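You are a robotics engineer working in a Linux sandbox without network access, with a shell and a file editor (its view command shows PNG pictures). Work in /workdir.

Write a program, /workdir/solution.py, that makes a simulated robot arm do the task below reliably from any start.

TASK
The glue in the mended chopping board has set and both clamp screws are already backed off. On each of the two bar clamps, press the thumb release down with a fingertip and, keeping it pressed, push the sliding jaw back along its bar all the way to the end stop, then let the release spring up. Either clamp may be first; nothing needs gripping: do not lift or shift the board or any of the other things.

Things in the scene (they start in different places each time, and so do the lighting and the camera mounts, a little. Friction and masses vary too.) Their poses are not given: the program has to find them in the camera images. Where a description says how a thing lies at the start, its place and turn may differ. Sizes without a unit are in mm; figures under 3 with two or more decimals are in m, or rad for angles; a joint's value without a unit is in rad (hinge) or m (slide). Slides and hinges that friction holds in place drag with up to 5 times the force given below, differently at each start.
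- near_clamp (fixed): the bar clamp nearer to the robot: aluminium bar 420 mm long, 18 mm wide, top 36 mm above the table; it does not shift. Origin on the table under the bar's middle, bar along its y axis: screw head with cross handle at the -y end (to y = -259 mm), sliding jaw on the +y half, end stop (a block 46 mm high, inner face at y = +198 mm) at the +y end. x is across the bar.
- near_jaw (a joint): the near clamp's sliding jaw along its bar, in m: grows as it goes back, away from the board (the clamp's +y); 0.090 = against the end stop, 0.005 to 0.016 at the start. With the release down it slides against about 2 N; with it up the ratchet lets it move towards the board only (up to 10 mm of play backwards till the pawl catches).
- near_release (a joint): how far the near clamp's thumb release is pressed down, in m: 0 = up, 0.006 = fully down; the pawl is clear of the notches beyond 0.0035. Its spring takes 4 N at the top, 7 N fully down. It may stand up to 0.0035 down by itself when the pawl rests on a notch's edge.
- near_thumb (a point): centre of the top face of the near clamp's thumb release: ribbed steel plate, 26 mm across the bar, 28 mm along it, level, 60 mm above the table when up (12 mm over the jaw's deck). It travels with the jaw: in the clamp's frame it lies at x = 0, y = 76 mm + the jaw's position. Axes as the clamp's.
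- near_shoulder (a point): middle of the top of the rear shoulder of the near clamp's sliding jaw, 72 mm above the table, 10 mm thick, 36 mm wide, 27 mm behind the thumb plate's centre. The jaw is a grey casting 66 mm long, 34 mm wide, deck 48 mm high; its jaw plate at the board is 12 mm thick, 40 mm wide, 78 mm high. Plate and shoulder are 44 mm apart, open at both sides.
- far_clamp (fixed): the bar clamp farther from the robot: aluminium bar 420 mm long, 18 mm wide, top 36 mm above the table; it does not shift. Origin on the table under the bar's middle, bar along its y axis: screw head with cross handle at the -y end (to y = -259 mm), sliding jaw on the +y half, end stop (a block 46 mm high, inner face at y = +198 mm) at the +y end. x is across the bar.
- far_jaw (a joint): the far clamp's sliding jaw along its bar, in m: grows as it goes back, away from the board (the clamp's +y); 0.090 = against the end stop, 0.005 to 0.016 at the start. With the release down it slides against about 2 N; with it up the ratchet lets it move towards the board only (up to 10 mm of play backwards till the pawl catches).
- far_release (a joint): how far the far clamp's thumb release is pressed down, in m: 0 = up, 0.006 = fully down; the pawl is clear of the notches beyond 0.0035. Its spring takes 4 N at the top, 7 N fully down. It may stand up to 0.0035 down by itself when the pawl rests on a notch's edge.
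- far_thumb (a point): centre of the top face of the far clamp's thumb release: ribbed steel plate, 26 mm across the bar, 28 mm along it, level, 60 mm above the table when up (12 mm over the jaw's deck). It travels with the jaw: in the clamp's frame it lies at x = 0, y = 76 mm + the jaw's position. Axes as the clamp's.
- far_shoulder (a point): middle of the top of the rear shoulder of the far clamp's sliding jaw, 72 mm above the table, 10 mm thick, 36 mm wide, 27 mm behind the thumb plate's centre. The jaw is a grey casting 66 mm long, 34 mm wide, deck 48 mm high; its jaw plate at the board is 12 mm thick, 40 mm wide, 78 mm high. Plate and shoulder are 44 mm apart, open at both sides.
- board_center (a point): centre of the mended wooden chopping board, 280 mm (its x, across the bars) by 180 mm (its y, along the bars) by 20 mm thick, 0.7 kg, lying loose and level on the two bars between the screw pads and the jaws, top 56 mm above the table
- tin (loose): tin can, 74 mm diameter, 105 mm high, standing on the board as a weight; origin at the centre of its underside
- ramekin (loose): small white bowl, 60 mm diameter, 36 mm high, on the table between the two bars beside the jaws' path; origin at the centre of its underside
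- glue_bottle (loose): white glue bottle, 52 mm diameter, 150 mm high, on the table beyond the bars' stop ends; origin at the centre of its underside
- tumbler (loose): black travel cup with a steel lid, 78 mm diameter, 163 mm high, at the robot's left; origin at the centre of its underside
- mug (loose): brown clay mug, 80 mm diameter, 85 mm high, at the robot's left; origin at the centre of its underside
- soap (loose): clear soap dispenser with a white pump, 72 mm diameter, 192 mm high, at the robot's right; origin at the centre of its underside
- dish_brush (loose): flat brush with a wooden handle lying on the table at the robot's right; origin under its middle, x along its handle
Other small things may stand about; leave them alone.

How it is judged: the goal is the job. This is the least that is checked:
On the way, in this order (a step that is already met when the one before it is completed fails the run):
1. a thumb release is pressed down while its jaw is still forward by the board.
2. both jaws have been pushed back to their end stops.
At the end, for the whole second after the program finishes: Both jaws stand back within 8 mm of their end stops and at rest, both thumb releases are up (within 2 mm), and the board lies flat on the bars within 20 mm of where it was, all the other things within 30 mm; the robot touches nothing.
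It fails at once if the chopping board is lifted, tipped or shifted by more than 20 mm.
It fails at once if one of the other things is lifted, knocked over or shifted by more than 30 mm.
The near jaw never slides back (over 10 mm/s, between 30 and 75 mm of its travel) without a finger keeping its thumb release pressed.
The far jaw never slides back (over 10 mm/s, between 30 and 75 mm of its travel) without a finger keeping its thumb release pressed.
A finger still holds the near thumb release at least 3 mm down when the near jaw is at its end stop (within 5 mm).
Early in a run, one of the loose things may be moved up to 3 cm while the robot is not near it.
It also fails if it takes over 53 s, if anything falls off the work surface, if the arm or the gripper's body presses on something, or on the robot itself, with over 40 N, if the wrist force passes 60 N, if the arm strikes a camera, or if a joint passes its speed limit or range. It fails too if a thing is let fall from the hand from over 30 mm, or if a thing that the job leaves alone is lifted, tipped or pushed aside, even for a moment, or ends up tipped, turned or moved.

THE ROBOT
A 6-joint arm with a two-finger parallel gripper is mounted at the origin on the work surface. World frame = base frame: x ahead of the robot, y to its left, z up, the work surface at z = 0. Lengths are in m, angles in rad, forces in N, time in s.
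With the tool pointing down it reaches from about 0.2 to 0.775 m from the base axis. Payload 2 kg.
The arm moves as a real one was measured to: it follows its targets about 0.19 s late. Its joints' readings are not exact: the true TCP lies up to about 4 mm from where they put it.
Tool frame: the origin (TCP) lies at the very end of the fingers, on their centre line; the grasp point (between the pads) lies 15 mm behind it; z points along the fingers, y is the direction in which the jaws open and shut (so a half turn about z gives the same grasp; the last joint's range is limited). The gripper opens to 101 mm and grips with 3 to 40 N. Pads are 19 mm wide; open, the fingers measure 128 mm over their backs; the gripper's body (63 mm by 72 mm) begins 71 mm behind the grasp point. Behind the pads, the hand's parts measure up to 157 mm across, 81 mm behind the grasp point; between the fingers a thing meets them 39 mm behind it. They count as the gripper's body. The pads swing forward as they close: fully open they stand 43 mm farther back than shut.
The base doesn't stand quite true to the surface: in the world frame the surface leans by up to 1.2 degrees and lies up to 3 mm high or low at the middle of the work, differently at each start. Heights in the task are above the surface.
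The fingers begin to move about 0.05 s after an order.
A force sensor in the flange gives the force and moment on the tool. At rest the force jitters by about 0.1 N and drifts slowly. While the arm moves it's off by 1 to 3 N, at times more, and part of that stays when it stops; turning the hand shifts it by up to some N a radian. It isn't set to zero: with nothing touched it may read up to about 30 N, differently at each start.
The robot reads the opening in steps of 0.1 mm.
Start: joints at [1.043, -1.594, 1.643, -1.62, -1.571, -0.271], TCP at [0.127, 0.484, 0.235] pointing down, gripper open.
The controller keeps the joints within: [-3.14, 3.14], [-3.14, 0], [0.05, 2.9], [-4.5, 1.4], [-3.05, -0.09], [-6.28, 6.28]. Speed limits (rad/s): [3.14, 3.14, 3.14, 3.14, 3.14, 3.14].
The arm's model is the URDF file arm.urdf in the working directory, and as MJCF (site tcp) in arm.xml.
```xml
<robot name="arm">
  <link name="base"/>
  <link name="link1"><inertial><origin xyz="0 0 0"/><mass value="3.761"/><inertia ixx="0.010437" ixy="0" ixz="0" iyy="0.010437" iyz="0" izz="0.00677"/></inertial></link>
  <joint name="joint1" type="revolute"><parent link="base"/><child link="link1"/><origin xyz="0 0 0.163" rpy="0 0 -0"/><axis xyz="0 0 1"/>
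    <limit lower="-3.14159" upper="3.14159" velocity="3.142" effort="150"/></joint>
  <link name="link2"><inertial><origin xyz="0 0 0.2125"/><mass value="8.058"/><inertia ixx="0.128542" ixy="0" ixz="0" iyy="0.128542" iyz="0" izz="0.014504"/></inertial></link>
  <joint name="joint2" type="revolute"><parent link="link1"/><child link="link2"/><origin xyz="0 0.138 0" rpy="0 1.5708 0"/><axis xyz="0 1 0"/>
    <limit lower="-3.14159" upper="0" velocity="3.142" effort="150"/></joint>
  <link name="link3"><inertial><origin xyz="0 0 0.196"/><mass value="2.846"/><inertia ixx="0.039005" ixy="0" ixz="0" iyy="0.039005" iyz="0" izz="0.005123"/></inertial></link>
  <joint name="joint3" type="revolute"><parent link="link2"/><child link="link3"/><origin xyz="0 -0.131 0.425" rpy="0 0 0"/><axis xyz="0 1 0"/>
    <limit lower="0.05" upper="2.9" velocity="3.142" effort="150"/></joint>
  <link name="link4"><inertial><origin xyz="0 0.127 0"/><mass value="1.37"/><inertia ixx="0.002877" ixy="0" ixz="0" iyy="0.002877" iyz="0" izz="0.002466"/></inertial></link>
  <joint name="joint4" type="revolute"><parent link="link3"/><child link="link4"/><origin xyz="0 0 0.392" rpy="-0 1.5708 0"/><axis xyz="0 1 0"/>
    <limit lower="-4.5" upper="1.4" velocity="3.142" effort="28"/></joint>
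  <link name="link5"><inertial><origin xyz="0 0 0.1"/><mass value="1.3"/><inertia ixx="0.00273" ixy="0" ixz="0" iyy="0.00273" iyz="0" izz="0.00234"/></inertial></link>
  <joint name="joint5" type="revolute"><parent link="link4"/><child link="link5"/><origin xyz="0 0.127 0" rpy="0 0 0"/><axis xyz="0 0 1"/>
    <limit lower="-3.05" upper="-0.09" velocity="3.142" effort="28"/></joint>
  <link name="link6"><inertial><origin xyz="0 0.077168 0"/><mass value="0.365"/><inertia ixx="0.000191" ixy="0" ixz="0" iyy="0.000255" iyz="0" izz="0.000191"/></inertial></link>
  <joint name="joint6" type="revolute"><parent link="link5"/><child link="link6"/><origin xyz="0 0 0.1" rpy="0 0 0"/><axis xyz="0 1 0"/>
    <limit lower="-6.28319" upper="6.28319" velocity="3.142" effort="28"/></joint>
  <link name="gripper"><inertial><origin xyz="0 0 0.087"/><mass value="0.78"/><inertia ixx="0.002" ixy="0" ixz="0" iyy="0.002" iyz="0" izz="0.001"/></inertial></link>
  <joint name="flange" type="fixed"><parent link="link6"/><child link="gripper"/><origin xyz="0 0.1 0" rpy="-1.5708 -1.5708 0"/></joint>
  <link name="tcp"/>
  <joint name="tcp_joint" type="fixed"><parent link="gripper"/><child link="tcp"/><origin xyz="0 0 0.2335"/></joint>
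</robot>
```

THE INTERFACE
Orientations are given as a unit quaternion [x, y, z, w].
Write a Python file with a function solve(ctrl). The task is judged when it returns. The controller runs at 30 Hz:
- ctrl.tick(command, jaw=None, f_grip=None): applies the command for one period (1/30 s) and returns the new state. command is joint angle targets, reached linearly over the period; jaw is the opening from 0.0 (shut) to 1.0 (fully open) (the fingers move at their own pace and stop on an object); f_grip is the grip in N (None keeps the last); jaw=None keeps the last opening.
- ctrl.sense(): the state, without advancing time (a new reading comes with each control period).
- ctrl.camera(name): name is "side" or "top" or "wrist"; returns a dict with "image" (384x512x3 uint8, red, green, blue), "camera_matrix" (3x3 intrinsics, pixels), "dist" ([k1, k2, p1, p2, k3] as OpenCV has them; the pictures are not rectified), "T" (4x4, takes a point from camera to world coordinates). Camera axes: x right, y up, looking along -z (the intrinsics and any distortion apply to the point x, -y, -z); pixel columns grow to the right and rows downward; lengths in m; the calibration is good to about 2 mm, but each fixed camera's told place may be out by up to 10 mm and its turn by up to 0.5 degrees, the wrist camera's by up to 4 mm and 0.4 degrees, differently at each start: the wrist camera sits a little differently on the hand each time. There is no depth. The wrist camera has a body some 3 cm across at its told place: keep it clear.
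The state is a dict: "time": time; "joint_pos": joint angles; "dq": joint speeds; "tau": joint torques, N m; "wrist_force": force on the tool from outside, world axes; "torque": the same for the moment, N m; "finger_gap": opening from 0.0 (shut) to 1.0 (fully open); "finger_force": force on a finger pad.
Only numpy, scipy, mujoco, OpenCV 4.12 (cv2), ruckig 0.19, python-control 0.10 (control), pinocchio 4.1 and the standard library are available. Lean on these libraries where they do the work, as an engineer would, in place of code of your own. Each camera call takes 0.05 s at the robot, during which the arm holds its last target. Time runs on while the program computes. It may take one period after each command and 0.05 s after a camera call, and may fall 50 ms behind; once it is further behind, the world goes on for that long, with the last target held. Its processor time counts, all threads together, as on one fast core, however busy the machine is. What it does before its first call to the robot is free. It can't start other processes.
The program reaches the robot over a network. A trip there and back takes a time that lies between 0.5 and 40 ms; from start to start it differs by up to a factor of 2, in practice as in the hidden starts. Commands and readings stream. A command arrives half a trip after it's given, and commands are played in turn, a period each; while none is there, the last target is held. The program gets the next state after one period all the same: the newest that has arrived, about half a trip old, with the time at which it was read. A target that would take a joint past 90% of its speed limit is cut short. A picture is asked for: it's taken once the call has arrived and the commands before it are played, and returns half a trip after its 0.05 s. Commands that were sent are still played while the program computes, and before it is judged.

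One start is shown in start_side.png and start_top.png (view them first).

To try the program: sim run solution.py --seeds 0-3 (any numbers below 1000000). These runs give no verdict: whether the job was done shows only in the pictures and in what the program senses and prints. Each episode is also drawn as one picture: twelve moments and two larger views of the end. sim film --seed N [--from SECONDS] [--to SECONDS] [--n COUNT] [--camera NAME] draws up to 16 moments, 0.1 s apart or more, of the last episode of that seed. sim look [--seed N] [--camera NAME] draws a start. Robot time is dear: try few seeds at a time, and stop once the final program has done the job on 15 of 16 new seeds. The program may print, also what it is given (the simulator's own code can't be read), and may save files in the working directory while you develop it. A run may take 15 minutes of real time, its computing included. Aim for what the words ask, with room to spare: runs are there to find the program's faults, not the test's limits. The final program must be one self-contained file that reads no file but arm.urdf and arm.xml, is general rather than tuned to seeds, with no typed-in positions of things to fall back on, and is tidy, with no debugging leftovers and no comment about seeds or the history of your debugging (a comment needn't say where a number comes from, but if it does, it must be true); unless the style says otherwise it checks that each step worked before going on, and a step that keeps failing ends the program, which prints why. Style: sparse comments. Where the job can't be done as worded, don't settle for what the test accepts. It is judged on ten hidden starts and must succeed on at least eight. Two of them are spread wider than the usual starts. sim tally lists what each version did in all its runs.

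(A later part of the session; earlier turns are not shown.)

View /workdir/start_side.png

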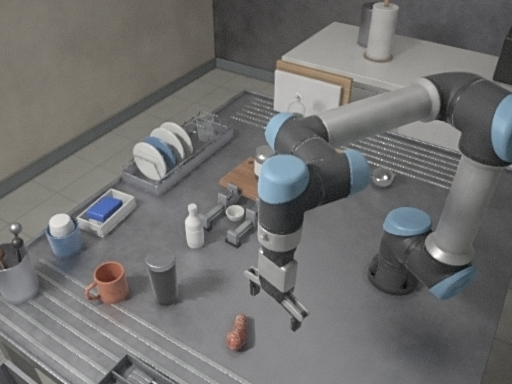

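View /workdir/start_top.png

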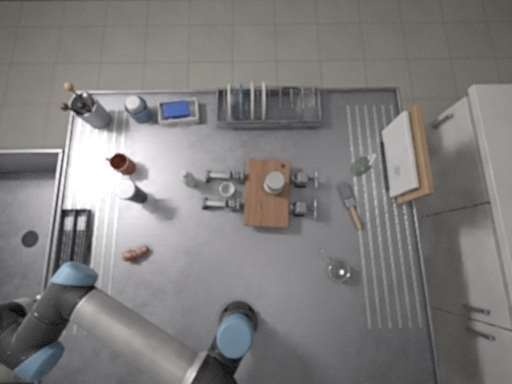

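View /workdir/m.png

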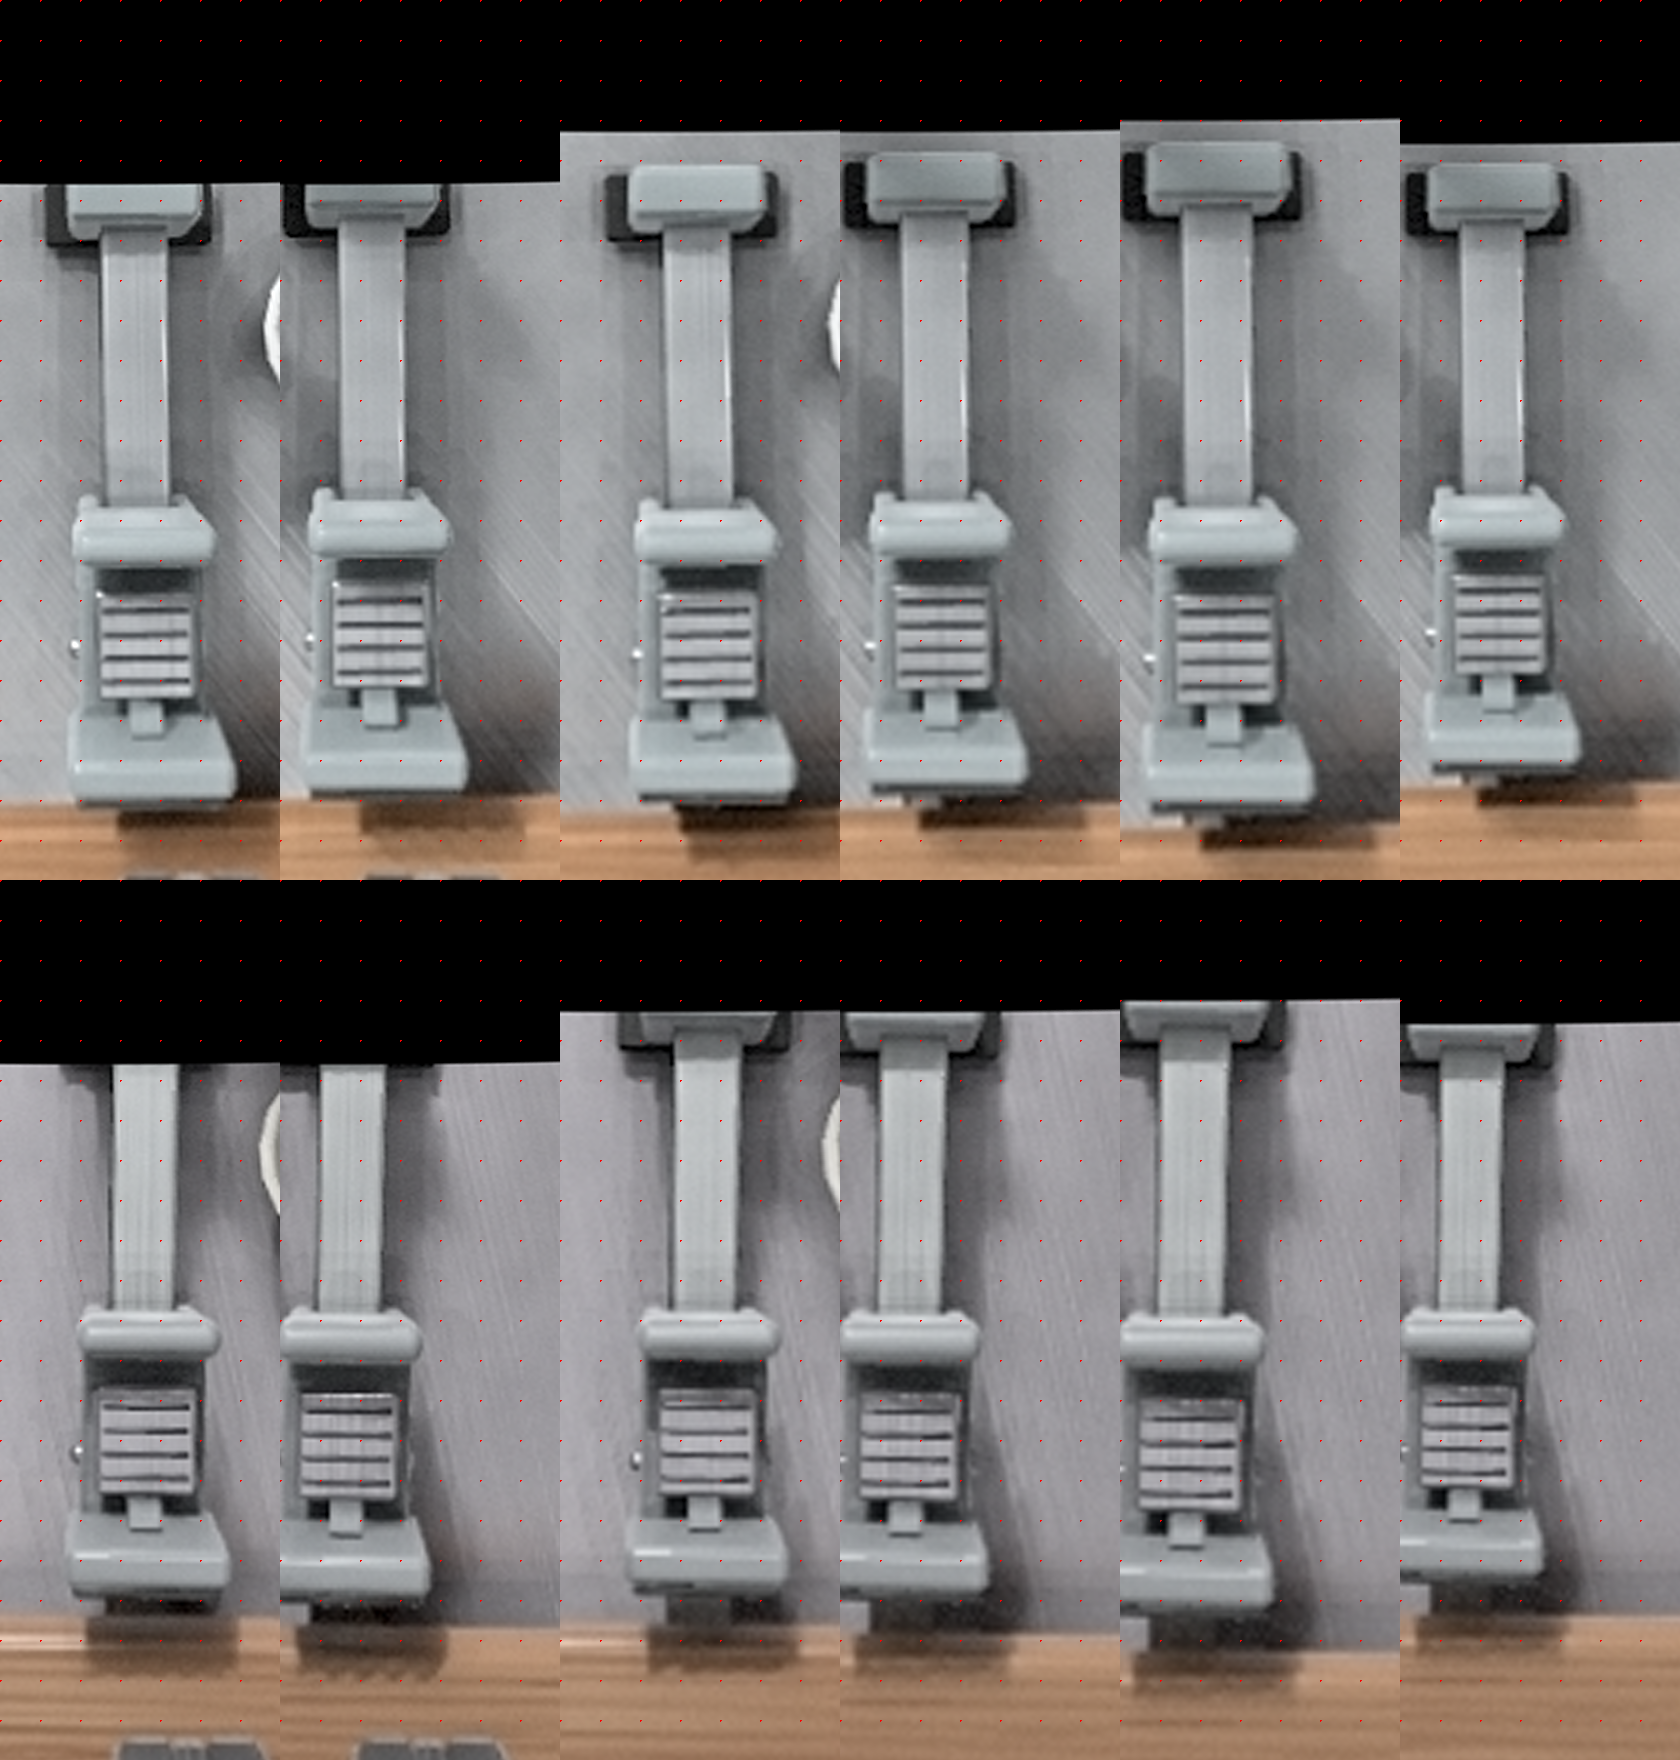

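```bash
cd /workdir; cat > solution.py <<'E'
"""Open two bar clamps: hold each thumb release down with the shut fingers and slide its jaw to the end stop."""
from dataclasses import dataclass

import cv2
import mujoco
import numpy as np
from scipy.ndimage import gaussian_filter1d
from scipy.spatial.transform import Rotation

DT = 1 / 30
UP = np.array([0.0, 0.0, 1.0])

BOARD_SIZE = (0.280, 0.180)
BOARD_TOP = 0.056
BAR_TOP = 0.036
BAR_WIDTH = 0.018
STOP_TOP = 0.046
THUMB_TOP = 0.060
THUMB_TO_JAW_BACK = 0.032
RELEASE_STROKE = 0.006

SURVEY_HEIGHT = 0.22
HOVER_HEIGHT = 0.12
PIXEL = 0.0005  # size of a pixel in the rectified pictures
MIN_MATCH = 0.5

TOUCH_FORCE = 2.5
HOLD_FORCE = 13.0
JAM_FORCE = 24.0
ABORT_FORCE = 40.0
ATTEMPTS = 3


class StepFailed(Exception):
    pass


@dataclass
class Frame:
    """A level frame with x across the bars and y along them, towards the end stops."""
    origin: np.ndarray
    yaw: float

    @property
    def axes(self):
        return Rotation.from_euler("z", self.yaw).as_matrix()

    @property
    def tool(self):
        """Fingers down, pads' width along the bar, wrist camera on the end stop's side."""
        return self.axes @ np.array([[0.0, 1, 0], [1, 0, 0], [0, 0, -1]])

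    def world(self, local):
        return self.origin + np.asarray(local) @ self.axes.T

    def local(self, world):
        return (world - self.origin) @ self.axes


# ---------------------------------------------------------------- vision

def back_project(shot, pixels, height):
    xy = cv2.undistortPoints(pixels.astype(float).reshape(-1, 1, 2), shot["camera_matrix"], shot["dist"])[:, 0]
    rays = np.c_[xy[:, 0], -xy[:, 1], -np.ones(len(xy))] @ shot["T"][:3, :3].T
    eye = shot["T"][:3, 3]
    return eye + rays * ((height - eye[2]) / rays[:, 2:])


def rectify(shot, frame, xs, ys, height):
    """Grey picture of the level plane at this height: columns are the frame's xs, rows its ys."""
    to_camera = np.diag([1.0, -1, -1]) @ shot["T"][:3, :3].T
    corner = to_camera @ (frame.world([xs[0], ys[0], height]) - shot["T"][:3, 3])
    plane = np.c_[to_camera @ frame.axes[:, :2] * PIXEL, corner]
    maps = cv2.initUndistortRectifyMap(shot["camera_matrix"], shot["dist"], np.linalg.inv(plane), np.eye(3),
                                       (len(xs), len(ys)), cv2.CV_32FC1)
    grey = cv2.cvtColor(shot["image"], cv2.COLOR_RGB2GRAY).astype(np.float32)
    return cv2.remap(grey, *maps, cv2.INTER_CUBIC, borderMode=cv2.BORDER_REPLICATE)


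def span(low, high):
    return np.arange(round(low / PIXEL), round(high / PIXEL) + 1) * PIXEL


def find_board(shot):
    """The wood-coloured rectangle of the board's size; its y axis is the one towards the robot's left."""
    hsv = cv2.cvtColor(cv2.GaussianBlur(shot["image"], (3, 3), 0), cv2.COLOR_RGB2HSV)
    best_error, best = 0.06, None
    for saturation in (50, 70, 90, 110):
        mask = cv2.inRange(hsv, (3, saturation, 40), (24, 255, 255))
        mask = cv2.morphologyEx(mask, cv2.MORPH_OPEN, np.ones((3, 3), np.uint8))
        for contour in cv2.findContours(mask, cv2.RETR_EXTERNAL, cv2.CHAIN_APPROX_NONE)[0]:
            if len(contour) < 60:
                continue
            outline = back_project(shot, contour, BOARD_TOP)[:, :2].astype(np.float32)
            centre, (long, short), angle = cv2.minAreaRect(outline)
            if long < short:
                long, short, angle = short, long, angle + 90
            error = abs(long - BOARD_SIZE[0]) + abs(short - BOARD_SIZE[1])
            if error < best_error:
                best_error, best = error, Frame(np.r_[centre, 0.0], np.radians((angle + 90) % 180 - 90))
    if best is None:
        raise StepFailed("the board is not to be seen")
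    return best


def thumb_template():
    """The bright plate with its four dark grooves, on the darker deck."""
    x, y = np.abs(np.meshgrid(span(-0.015, 0.015), span(-0.018, 0.018)))
    picture = np.where((x < 0.0128) & (y < 0.0138), 1.0, 0.4)
    picture[(x < 0.0112) & (np.abs(np.abs(y - 0.006) - 0.003) < 0.0007)] = 0.0
    return band_pass(picture.astype(np.float32))


def band_pass(picture):
    return cv2.GaussianBlur(picture, (0, 0), 1.2) - cv2.GaussianBlur(picture, (0, 0), 10)


def find_thumb(shot, frame, x_range, y_range):
    """The frame moved to the best match of the thumb plate with its centre in these ranges."""
    template = thumb_template()
    margin_y, margin_x = np.array(template.shape) // 2 * PIXEL
    xs = span(x_range[0] - margin_x, x_range[1] + margin_x)
    ys = span(y_range[0] - margin_y, y_range[1] + margin_y)
    picture = band_pass(rectify(shot, frame, xs, ys, THUMB_TOP))
    _, match, _, (column, row) = cv2.minMaxLoc(cv2.matchTemplate(picture, template, cv2.TM_CCOEFF_NORMED))
    print("match", round(match, 2))
    if match < MIN_MATCH:
        raise StepFailed(f"no thumb release to be seen (best match {match:.2f})")
    return Frame(frame.world([xs[column] + margin_x, ys[row] + margin_y, 0]), frame.yaw)


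def align_with_bar(shot, jaw):
    """The jaw's frame turned to the direction in which the bar's two edges show most sharply."""
    xs, ys = span(-0.020, 0.020), span(0.045, 0.095)
    width = round(BAR_WIDTH / PIXEL)

    def sharpness(yaw):
        profile = rectify(shot, Frame(jaw.origin, yaw), xs, ys, BAR_TOP).mean(axis=0)
        edges = np.abs(gaussian_filter1d(profile, 1.0, order=1))
        energy = gaussian_filter1d(edges ** 2, 2.0)
        return np.max(np.sqrt(energy[:-width]) + np.sqrt(energy[width:]))

    yaws = jaw.yaw + np.radians(np.arange(-8, 8.1, 0.25))
    return Frame(jaw.origin, yaws[np.argmax(gaussian_filter1d([sharpness(yaw) for yaw in yaws], 2.0))])


# ---------------------------------------------------------------- arm

class Arm:
    def __init__(self, ctrl):
        self.model = mujoco.MjModel.from_xml_path("arm.xml")
        self.data = mujoco.MjData(self.model)
        self.ctrl = ctrl
        self.state = ctrl.sense()
        self.q = np.array(self.state["joint_pos"])
        self.target, self.tool = self.forward(self.q)
        self.force_zero = np.zeros(3)

    def forward(self, q):
        self.data.qpos[:] = q
        mujoco.mj_kinematics(self.model, self.data)
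        site = self.data.site("tcp")
        return site.xpos.copy(), site.xmat.reshape(3, 3).copy()

    def inverse(self, position, tool):
        q, jacobian = self.q.copy(), np.zeros((6, 6))
        for _ in range(60):
            at, axes = self.forward(q)
            error = np.r_[position - at, Rotation.from_matrix(tool @ axes.T).as_rotvec()]
            if np.linalg.norm(error) < 1e-6:
                return q
            mujoco.mj_comPos(self.model, self.data)
            mujoco.mj_jacSite(self.model, self.data, jacobian[:3], jacobian[3:], self.data.site("tcp").id)
            step = np.linalg.solve(jacobian.T @ jacobian + 1e-6 * np.eye(6), jacobian.T @ error)
            q += step * min(1.0, 0.3 / np.abs(step).max())
        raise StepFailed(f"{position.round(3)} is out of reach")

    @property
    def position(self):
        return self.forward(self.state["joint_pos"])[0]

    @property
    def force(self):
        return self.state["wrist_force"] - self.force_zero

    def command(self, q):
        self.q = q
        self.state = self.ctrl.tick(q, jaw=0.0, f_grip=40.0)

    def step(self, velocity):
        self.target = self.target + velocity * DT
        self.command(self.inverse(self.target, self.tool))

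    def move(self, position, tool, speed=0.25):
        """A smooth move in joint space; speed is the TCP's mean speed."""
        start, goal = self.q, self.inverse(position, tool)
        duration = max(0.4, np.linalg.norm(position - self.target) / speed, np.abs(goal - start).max() / 0.8)
        for s in np.linspace(0, 1, round(duration / DT) + 1)[1:]:
            self.command(start + (goal - start) * s ** 3 * (10 - 15 * s + 6 * s * s))
        self.target, self.tool = position, tool

    def rest(self, duration=0.4):
        for _ in range(round(duration / DT)):
            self.command(self.q)

    def tare(self):
        self.rest()
        readings = []
        for _ in range(5):
            self.command(self.q)
            readings.append(self.state["wrist_force"])
        self.force_zero = np.mean(readings, axis=0)

    def look(self):
        self.rest()
        return self.ctrl.camera("wrist")
E
cat > v.py <<'E'
from solution import *
import pickle,glob,time
for f in sorted(glob.glob('data/d_*')):
    D=pickle.load(open(f,'rb')); b=find_board(D['top']); print(b)
    for i,v in enumerate(D['views']):
        for xr in [(-.12,-.02),(.02,.12)]:
            t=time.time(); j=find_thumb(v,b,xr,(.09,.18)); t1=time.time(); j2=align_with_bar(v,j)
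            print(i,(b.local(j.origin)*1e3).round(1),np.degrees(j2.yaw-b.yaw).round(2),round(t1-t,3),round(time.time()-t1,3))
E
python v.py | paste - -
```

```text
Frame(origin=array([ 0.48627827, -0.20955215,  0.        ]), yaw=np.float64(-0.6616970605033851))	match 0.63
0 [-67.  127.5   0. ] 0.75 0.009 0.04	match 0.72
0 [ 60. 130.   0.] 0.25 0.007 0.04	match 0.68
1 [-67.  127.5   0. ] 1.25 0.007 0.04	match 0.67
1 [ 60. 130.   0.] 0.0 0.007 0.039	match 0.68
2 [-67.5 128.    0. ] 0.75 0.007 0.039	match 0.6
2 [ 58. 130.   0.] 0.0 0.007 0.041	match 0.63
3 [-68. 128.   0.] 0.75 0.007 0.038	match 0.6
3 [ 57. 130.   0.] 0.0 0.005 0.023	match 0.47
Traceback (most recent call last):
  File "/workdir/v.py", line 7, in <module>
    t=time.time(); j=find_thumb(v,b,xr,(.09,.18)); t1=time.time(); j2=align_with_bar(v,j)
                     ~~~~~~~~~~^^^^^^^^^^^^^^^^^^
  File "/workdir/solution.py", line 128, in find_thumb
    raise StepFailed(f"no thumb release to be seen (best match {match:.2f})")
solution.StepFailed: no thumb release to be seen (best match 0.47)
```

```bash
cd /workdir; cat > v2.py <<'E'
import solution as S
from solution import *
import pickle,glob,time
S.MIN_MATCH=0
P=[]
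for f in sorted(glob.glob('data/d_*')):
    D=pickle.load(open(f,'rb')); b=find_board(D['top'])
    for i,v in enumerate(D['views']):
        for xr in [(-.12,-.02),(.02,.12)]:
            j=align_with_bar(v,find_thumb(v,b,xr,(.09,.18)))
            P.append(rectify(v,j,span(-.025,.025),span(-.04,.04),.06))
A=np.mean(P,0); P=P[::2][:11]+[A]
cv2.imwrite('m.png',cv2.resize(np.vstack([np.hstack(P[:6]),np.hstack(P[6:])]),None,fx=3,fy=3))
print(np.c_[span(-.04,.04)*1e3,A[:,36:64].mean(1)][30:130].round(0).T.tolist())
print(A[60:100].mean(0).round(0))
E
python v2.py | paste -s
```

View /workdir/m.png

```text
match 0.63	match 0.72	match 0.68	match 0.67	match 0.68	match 0.6	match 0.63	match 0.6	match 0.47	match 0.65	match 0.49	match 0.63	match 0.5	match 0.61	match 0.51	match 0.56	match 0.6	match 0.58	match 0.6	match 0.56	match 0.56	match 0.66	match 0.5	match 0.63	[[-25.0, -24.0, -24.0, -24.0, -23.0, -22.0, -22.0, -22.0, -21.0, -20.0, -20.0, -20.0, -19.0, -18.0, -18.0, -18.0, -17.0, -16.0, -16.0, -16.0, -15.0, -14.0, -14.0, -14.0, -13.0, -12.0, -12.0, -12.0, -11.0, -10.0, -10.0, -10.0, -9.0, -8.0, -8.0, -8.0, -7.0, -7.0, -6.0, -6.0, -5.0, -5.0, -4.0, -4.0, -3.0, -2.0, -2.0, -2.0, -1.0, -0.0, 0.0, 0.0, 1.0, 2.0, 2.0, 2.0, 3.0, 4.0, 4.0, 5.0, 5.0, 6.0, 6.0, 7.0, 7.0, 8.0, 8.0, 8.0, 9.0, 10.0, 10.0, 10.0, 11.0, 12.0, 12.0, 12.0, 13.0, 14.0, 14.0, 14.0, 15.0, 16.0, 16.0, 16.0, 17.0, 18.0, 18.0, 18.0, 19.0, 20.0, 20.0, 20.0, 21.0, 22.0, 22.0, 22.0, 23.0, 24.0, 24.0, 24.0], [163.0, 162.0, 158.0, 151.0, 140.0, 129.0, 127.0, 134.0, 146.0, 153.0, 154.0, 152.0, 147.0, 141.0, 134.0, 128.0, 122.0, 117.0, 112.0, 108.0, 103.0, 96.0, 90.0, 88.0, 97.0, 119.0, 145.0, 163.0, 168.0, 157.0, 131.0, 102.0, 91.0, 109.0, 140.0, 161.0, 168.0, 170.0, 171.0, 172.0, 170.0, 157.0, 130.0, 99.0, 87.0, 107.0, 143.0, 167.0, 172.0, 173.0, 173.0, 174.0, 173.0, 159.0, 127.0, 95.0, 91.0, 117.0, 146.0, 162.0, 168.0, 167.0, 167.0, 168.0, 162.0, 147.0, 114.0, 84.0, 80.0, 100.0, 122.0, 129.0, 125.0, 123.0, 124.0,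 123.0, 110.0, 86.0, 64.0, 50.0, 44.0, 41.0, 41.0, 42.0, 43.0, 43.0, 43.0, 42.0, 44.0, 54.0, 70.0, 87.0, 104.0, 117.0, 124.0, 131.0, 140.0, 148.0, 156.0, 164.0]]	[155. 156. 156. 157. 158. 158. 159. 160. 161. 161. 160. 158. 155. 153.	 151. 149. 148. 147. 144. 141. 138. 136. 135. 133. 131. 131. 136. 144.	 149. 150. 147. 144. 142. 142. 141. 141. 141. 141. 140. 140. 140. 140.	 140. 140. 140. 140. 140. 140. 140. 140. 139. 139. 140. 140. 141. 141.	 140. 140. 139. 139. 140. 140. 140. 139. 138. 138. 137. 137. 138. 139.	 141. 143. 143. 138. 127. 116. 106.  99.  95.  95.  97. 102. 105. 108.	 112. 114. 117. 119. 121. 122. 122. 122. 122. 123. 124. 124. 125. 126.	 127. 127. 129.]
[ WARN:0@1.252] global loadsave.cpp:1063 imwrite_ Unsupported depth image for selected encoder is fallbacked to CV_8U.
```

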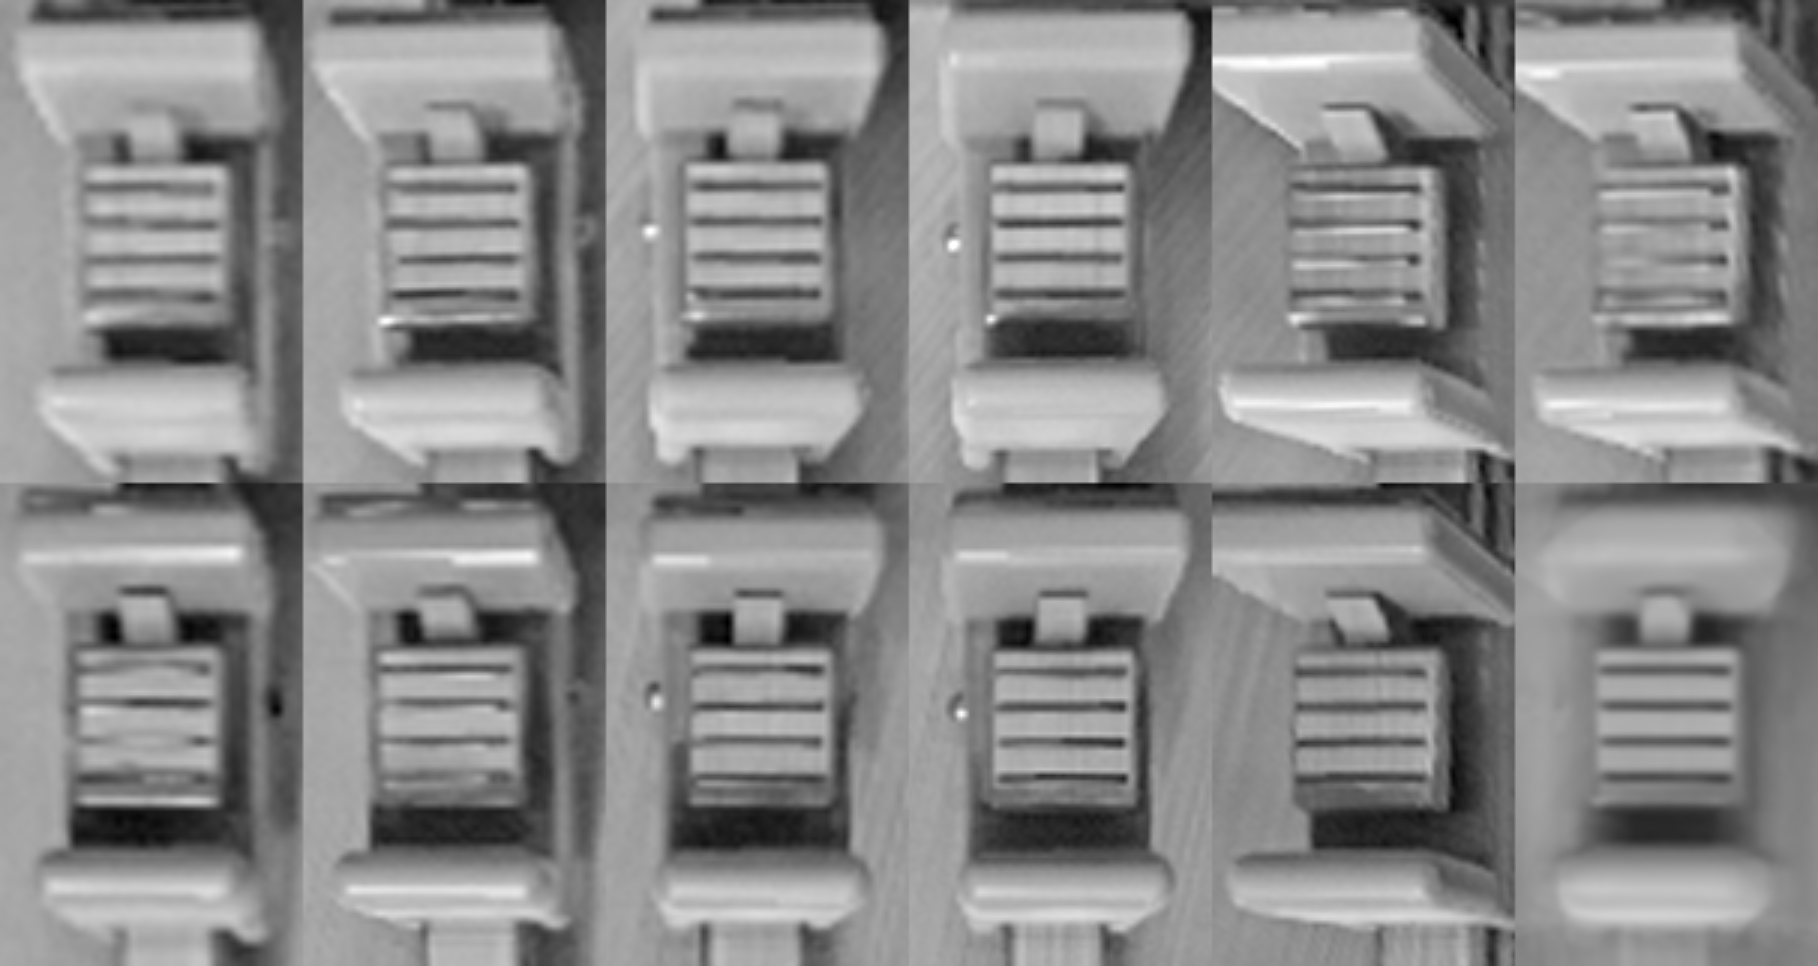

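```bash
cd /workdir; python - <<'E'
s=open('solution.py').read()
a=s.index('def thumb_template'); b=s.index('# ---------------------------------------------------------------- arm')
s=s[:a]+'''def band_pass(picture):
    return cv2.GaussianBlur(picture, (0, 0), 1.6) - cv2.GaussianBlur(picture, (0, 0), 14)


def sketch(part, eye):
    """The part's boxes as seen from the eye, drawn on the level plane at the part's height."""
    fine = 4
    xs, ys = span(*part.x_extent), span(*part.y_extent)
    canvas = np.full((len(ys) * fine, len(xs) * fine), TABLE_SHADE, np.float32)
    for half_width, y_range, z_range, shade in part.boxes:
        corners = np.array(list(product((-half_width, half_width), y_range, z_range))) / 1000
        seen = eye + (corners - eye) * (part.height - eye[2]) / (corners[:, 2:] - eye[2])
        pixels = ((seen[:, :2] - [xs[0], ys[0]]) / PIXEL + 0.5) * fine
        cv2.fillConvexPoly(canvas, cv2.convexHull(pixels.astype(np.int32)), shade)
    return cv2.resize(canvas, (len(xs), len(ys)), interpolation=cv2.INTER_AREA)


def locate(shot, part, guess, reach):
    """Where the part's sketch best matches the picture, within reach (x, y) of the guessed frame."""
    template = band_pass(sketch(part, guess.local(shot["T"][:3, 3])))
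    xs = span(part.x_extent[0] - reach[0], part.x_extent[1] + reach[0])
    ys = span(part.y_extent[0] - reach[1], part.y_extent[1] + reach[1])
    picture = band_pass(rectify(shot, guess, xs, ys, part.height))
    _, match, _, pixel = cv2.minMaxLoc(cv2.matchTemplate(picture, template, cv2.TM_CCOEFF_NORMED))
    if match < MIN_MATCH:
        raise StepFailed(f"no {part.name} to be seen (best match {match:.2f})")
    return guess.shifted(*(np.array(pixel) * PIXEL - reach))


'''+s[b:]
s=s.replace('from scipy.ndimage import gaussian_filter1d\n','').replace('import dataclass\n','import dataclass\nfrom itertools import product\n')
s=s.replace('''        return (world - self.origin) @ self.axes
''','''        return (world - self.origin) @ self.axes

    def shifted(self, x, y):
        return Frame(self.world([x, y, 0.0]), self.yaw)


@dataclass
class Part:
    """Boxes, painted in turn, are (half width, y range, z range, shade), in mm about the part's origin."""
    name: str
    height: float
    x_extent: tuple
    y_extent: tuple
    boxes: list


TABLE_SHADE = 0.6
# Origin under the centre of the thumb plate.
JAW = Part("sliding jaw", THUMB_TOP, (-0.022, 0.022), (-0.030, 0.030), [
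    (17, (-34, 32), (20, 48), 0.5),
    (14, (-22, 22), (48, 48), 0.2),
    (20, (-34, -22), (48, 78), 0.8),
    (4, (-22, -14), (56, 60), 0.75),
    (12.5, (-13, 13.5), (58, 60), 0.8),
    *[(11, (y - 0.7, y + 0.7), (60, 60), 0.2) for y in (-9, -3, 3, 9)],
    (18, (22, 32), (48, 72), 0.85),
])
# Origin under the middle of the inner face.
STOP = Part("end stop", STOP_TOP, (-0.030, 0.030), (-0.025, 0.018), [
    (25, (-4, 16), (0, 6), 0.1),
    (17, (0, 12), (6, 46), 0.75),
    (9, (-60, 0), (36, 36), 0.8),
])
''')
open('solution.py','w').write(s)
E
cat > v.py <<'E'
import solution as S
from solution import *
import pickle,glob,time
def dbg(shot,part,guess,reach):
    template = band_pass(sketch(part, guess.local(shot["T"][:3, 3])))
    xs = span(part.x_extent[0] - reach[0], part.x_extent[1] + reach[0])
    ys = span(part.y_extent[0] - reach[1], part.y_extent[1] + reach[1])
    r=cv2.matchTemplate(band_pass(rectify(shot, guess, xs, ys, part.height)), template, cv2.TM_CCOEFF_NORMED)
    _,m,_,p=cv2.minMaxLoc(r); pk=(r==cv2.dilate(r,np.ones((7,7))))*r; cv2.circle(pk,p,6,0,-1)
    g=guess.shifted(*(np.array(p) * PIXEL - reach))
    im=np.hstack([rectify(shot,g,span(*part.x_extent),span(*part.y_extent),part.height),200*sketch(part,g.local(shot['T'][:3,3]))])
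    return g,m,pk.max(),cv2.resize(im,(240,140))
if __name__=='__main__':
  ims=[]
  for f in sorted(glob.glob('data/d_*')):
    D=pickle.load(open(f,'rb')); b=find_board(D['top'])
    for i,v in enumerate(D['views']):
        for x in [-.065,.065]:
            t=time.time(); j,m,m2,im=dbg(v,JAW,b.shifted(x,.133),(.05,.04)); t=time.time()-t
            s,n,n2,im2=dbg(v,STOP,j.shifted(0,.112),(.02,.015))
            ims.append(np.hstack([im,im2]))
            print(i,(b.local(j.origin)*1e3).round(1),'%.2f %.2f'%(m,m2),(j.local(s.origin)*1e3).round(1),'%.2f %.2f'%(n,n2),round(t,3))
  cv2.imwrite('m.png',np.vstack([np.hstack(ims[i:i+3]) for i in range(0,24,3)]).clip(0,255).astype('uint8'))
E
python v.py
```

View /workdir/m.png

```text
0 [-66.5 128.    0. ] 0.79 0.36 [ -1.5 110.5   0. ] 0.75 0.13 0.025
0 [ 60.5 130.    0. ] 0.75 0.40 [ -0.5 111.5   0. ] 0.84 0.20 0.015
1 [-66.5 128.    0. ] 0.79 0.31 [ -1.5 110.5   0. ] 0.72 0.13 0.014
1 [ 60. 130.   0.] 0.76 0.41 [ -0.5 111.5   0. ] 0.82 0.18 0.014
2 [-67.5 128.    0. ] 0.81 0.40 [ -1.5 110.5   0. ] 0.79 0.12 0.014
2 [ 59. 130.   0.] 0.75 0.35 [ -0.5 111.5   0. ] 0.61 0.35 0.014
3 [-68. 128.   0.] 0.75 0.38 [ -1.5 110.    0. ] 0.69 0.32 0.014
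3 [ 58. 130.   0.] 0.71 0.30 [ -1.5 111.5   0. ] 0.47 0.40 0.014
4 [-65.5 127.5   0. ] 0.69 0.32 [ -2. 111.   0.] 0.42 0.35 0.014
4 [ 60.5 130.    0. ] 0.76 0.34 [ -1. 111.   0.] 0.74 0.35 0.015
5 [-65.5 128.    0. ] 0.74 0.36 [ -2.  110.5   0. ] 0.61 0.20 0.014
5 [ 61.  129.5   0. ] 0.77 0.36 [ -1.  111.5   0. ] 0.84 0.08 0.014
0 [-69.  148.5   0. ] 0.68 0.33 [  1. 110.   0.] 0.65 0.11 0.014
0 [ 50.5 148.5   0. ] 0.69 0.41 [  1. 109.   0.] 0.70 0.12 0.014
1 [-69.  148.5   0. ] 0.70 0.34 [  1. 110.   0.] 0.58 0.18 0.013
1 [ 50.5 148.5   0. ] 0.72 0.42 [  0.5 109.    0. ] 0.59 0.19 0.014
2 [-70.  148.5   0. ] 0.74 0.37 [  1. 110.   0.] 0.63 0.36 0.014
2 [ 50. 149.   0.] 0.72 0.43 [ -0.  109.5   0. ] 0.48 0.37 0.014
3 [-70.5 149.    0. ] 0.69 0.38 [  1.5 108.5   0. ] 0.32 0.15 0.014
3 [ 49.5 149.    0. ] 0.67 0.41 [ 20. 113.   0.] 0.29 0.29 0.013
4 [-68.  148.5   0. ] 0.70 0.43 [  1. 112.   0.] 0.31 0.23 0.013
4 [ 50.5 148.5   0. ] 0.71 0.31 [  2. 110.   0.] 0.42 0.33 0.014
5 [-68.5 148.    0. ] 0.71 0.37 [  1. 110.   0.] 0.47 0.28 0.014
5 [ 50.5 148.5   0. ] 0.75 0.35 [  1.5 109.    0. ] 0.65 0.43 0.013
```

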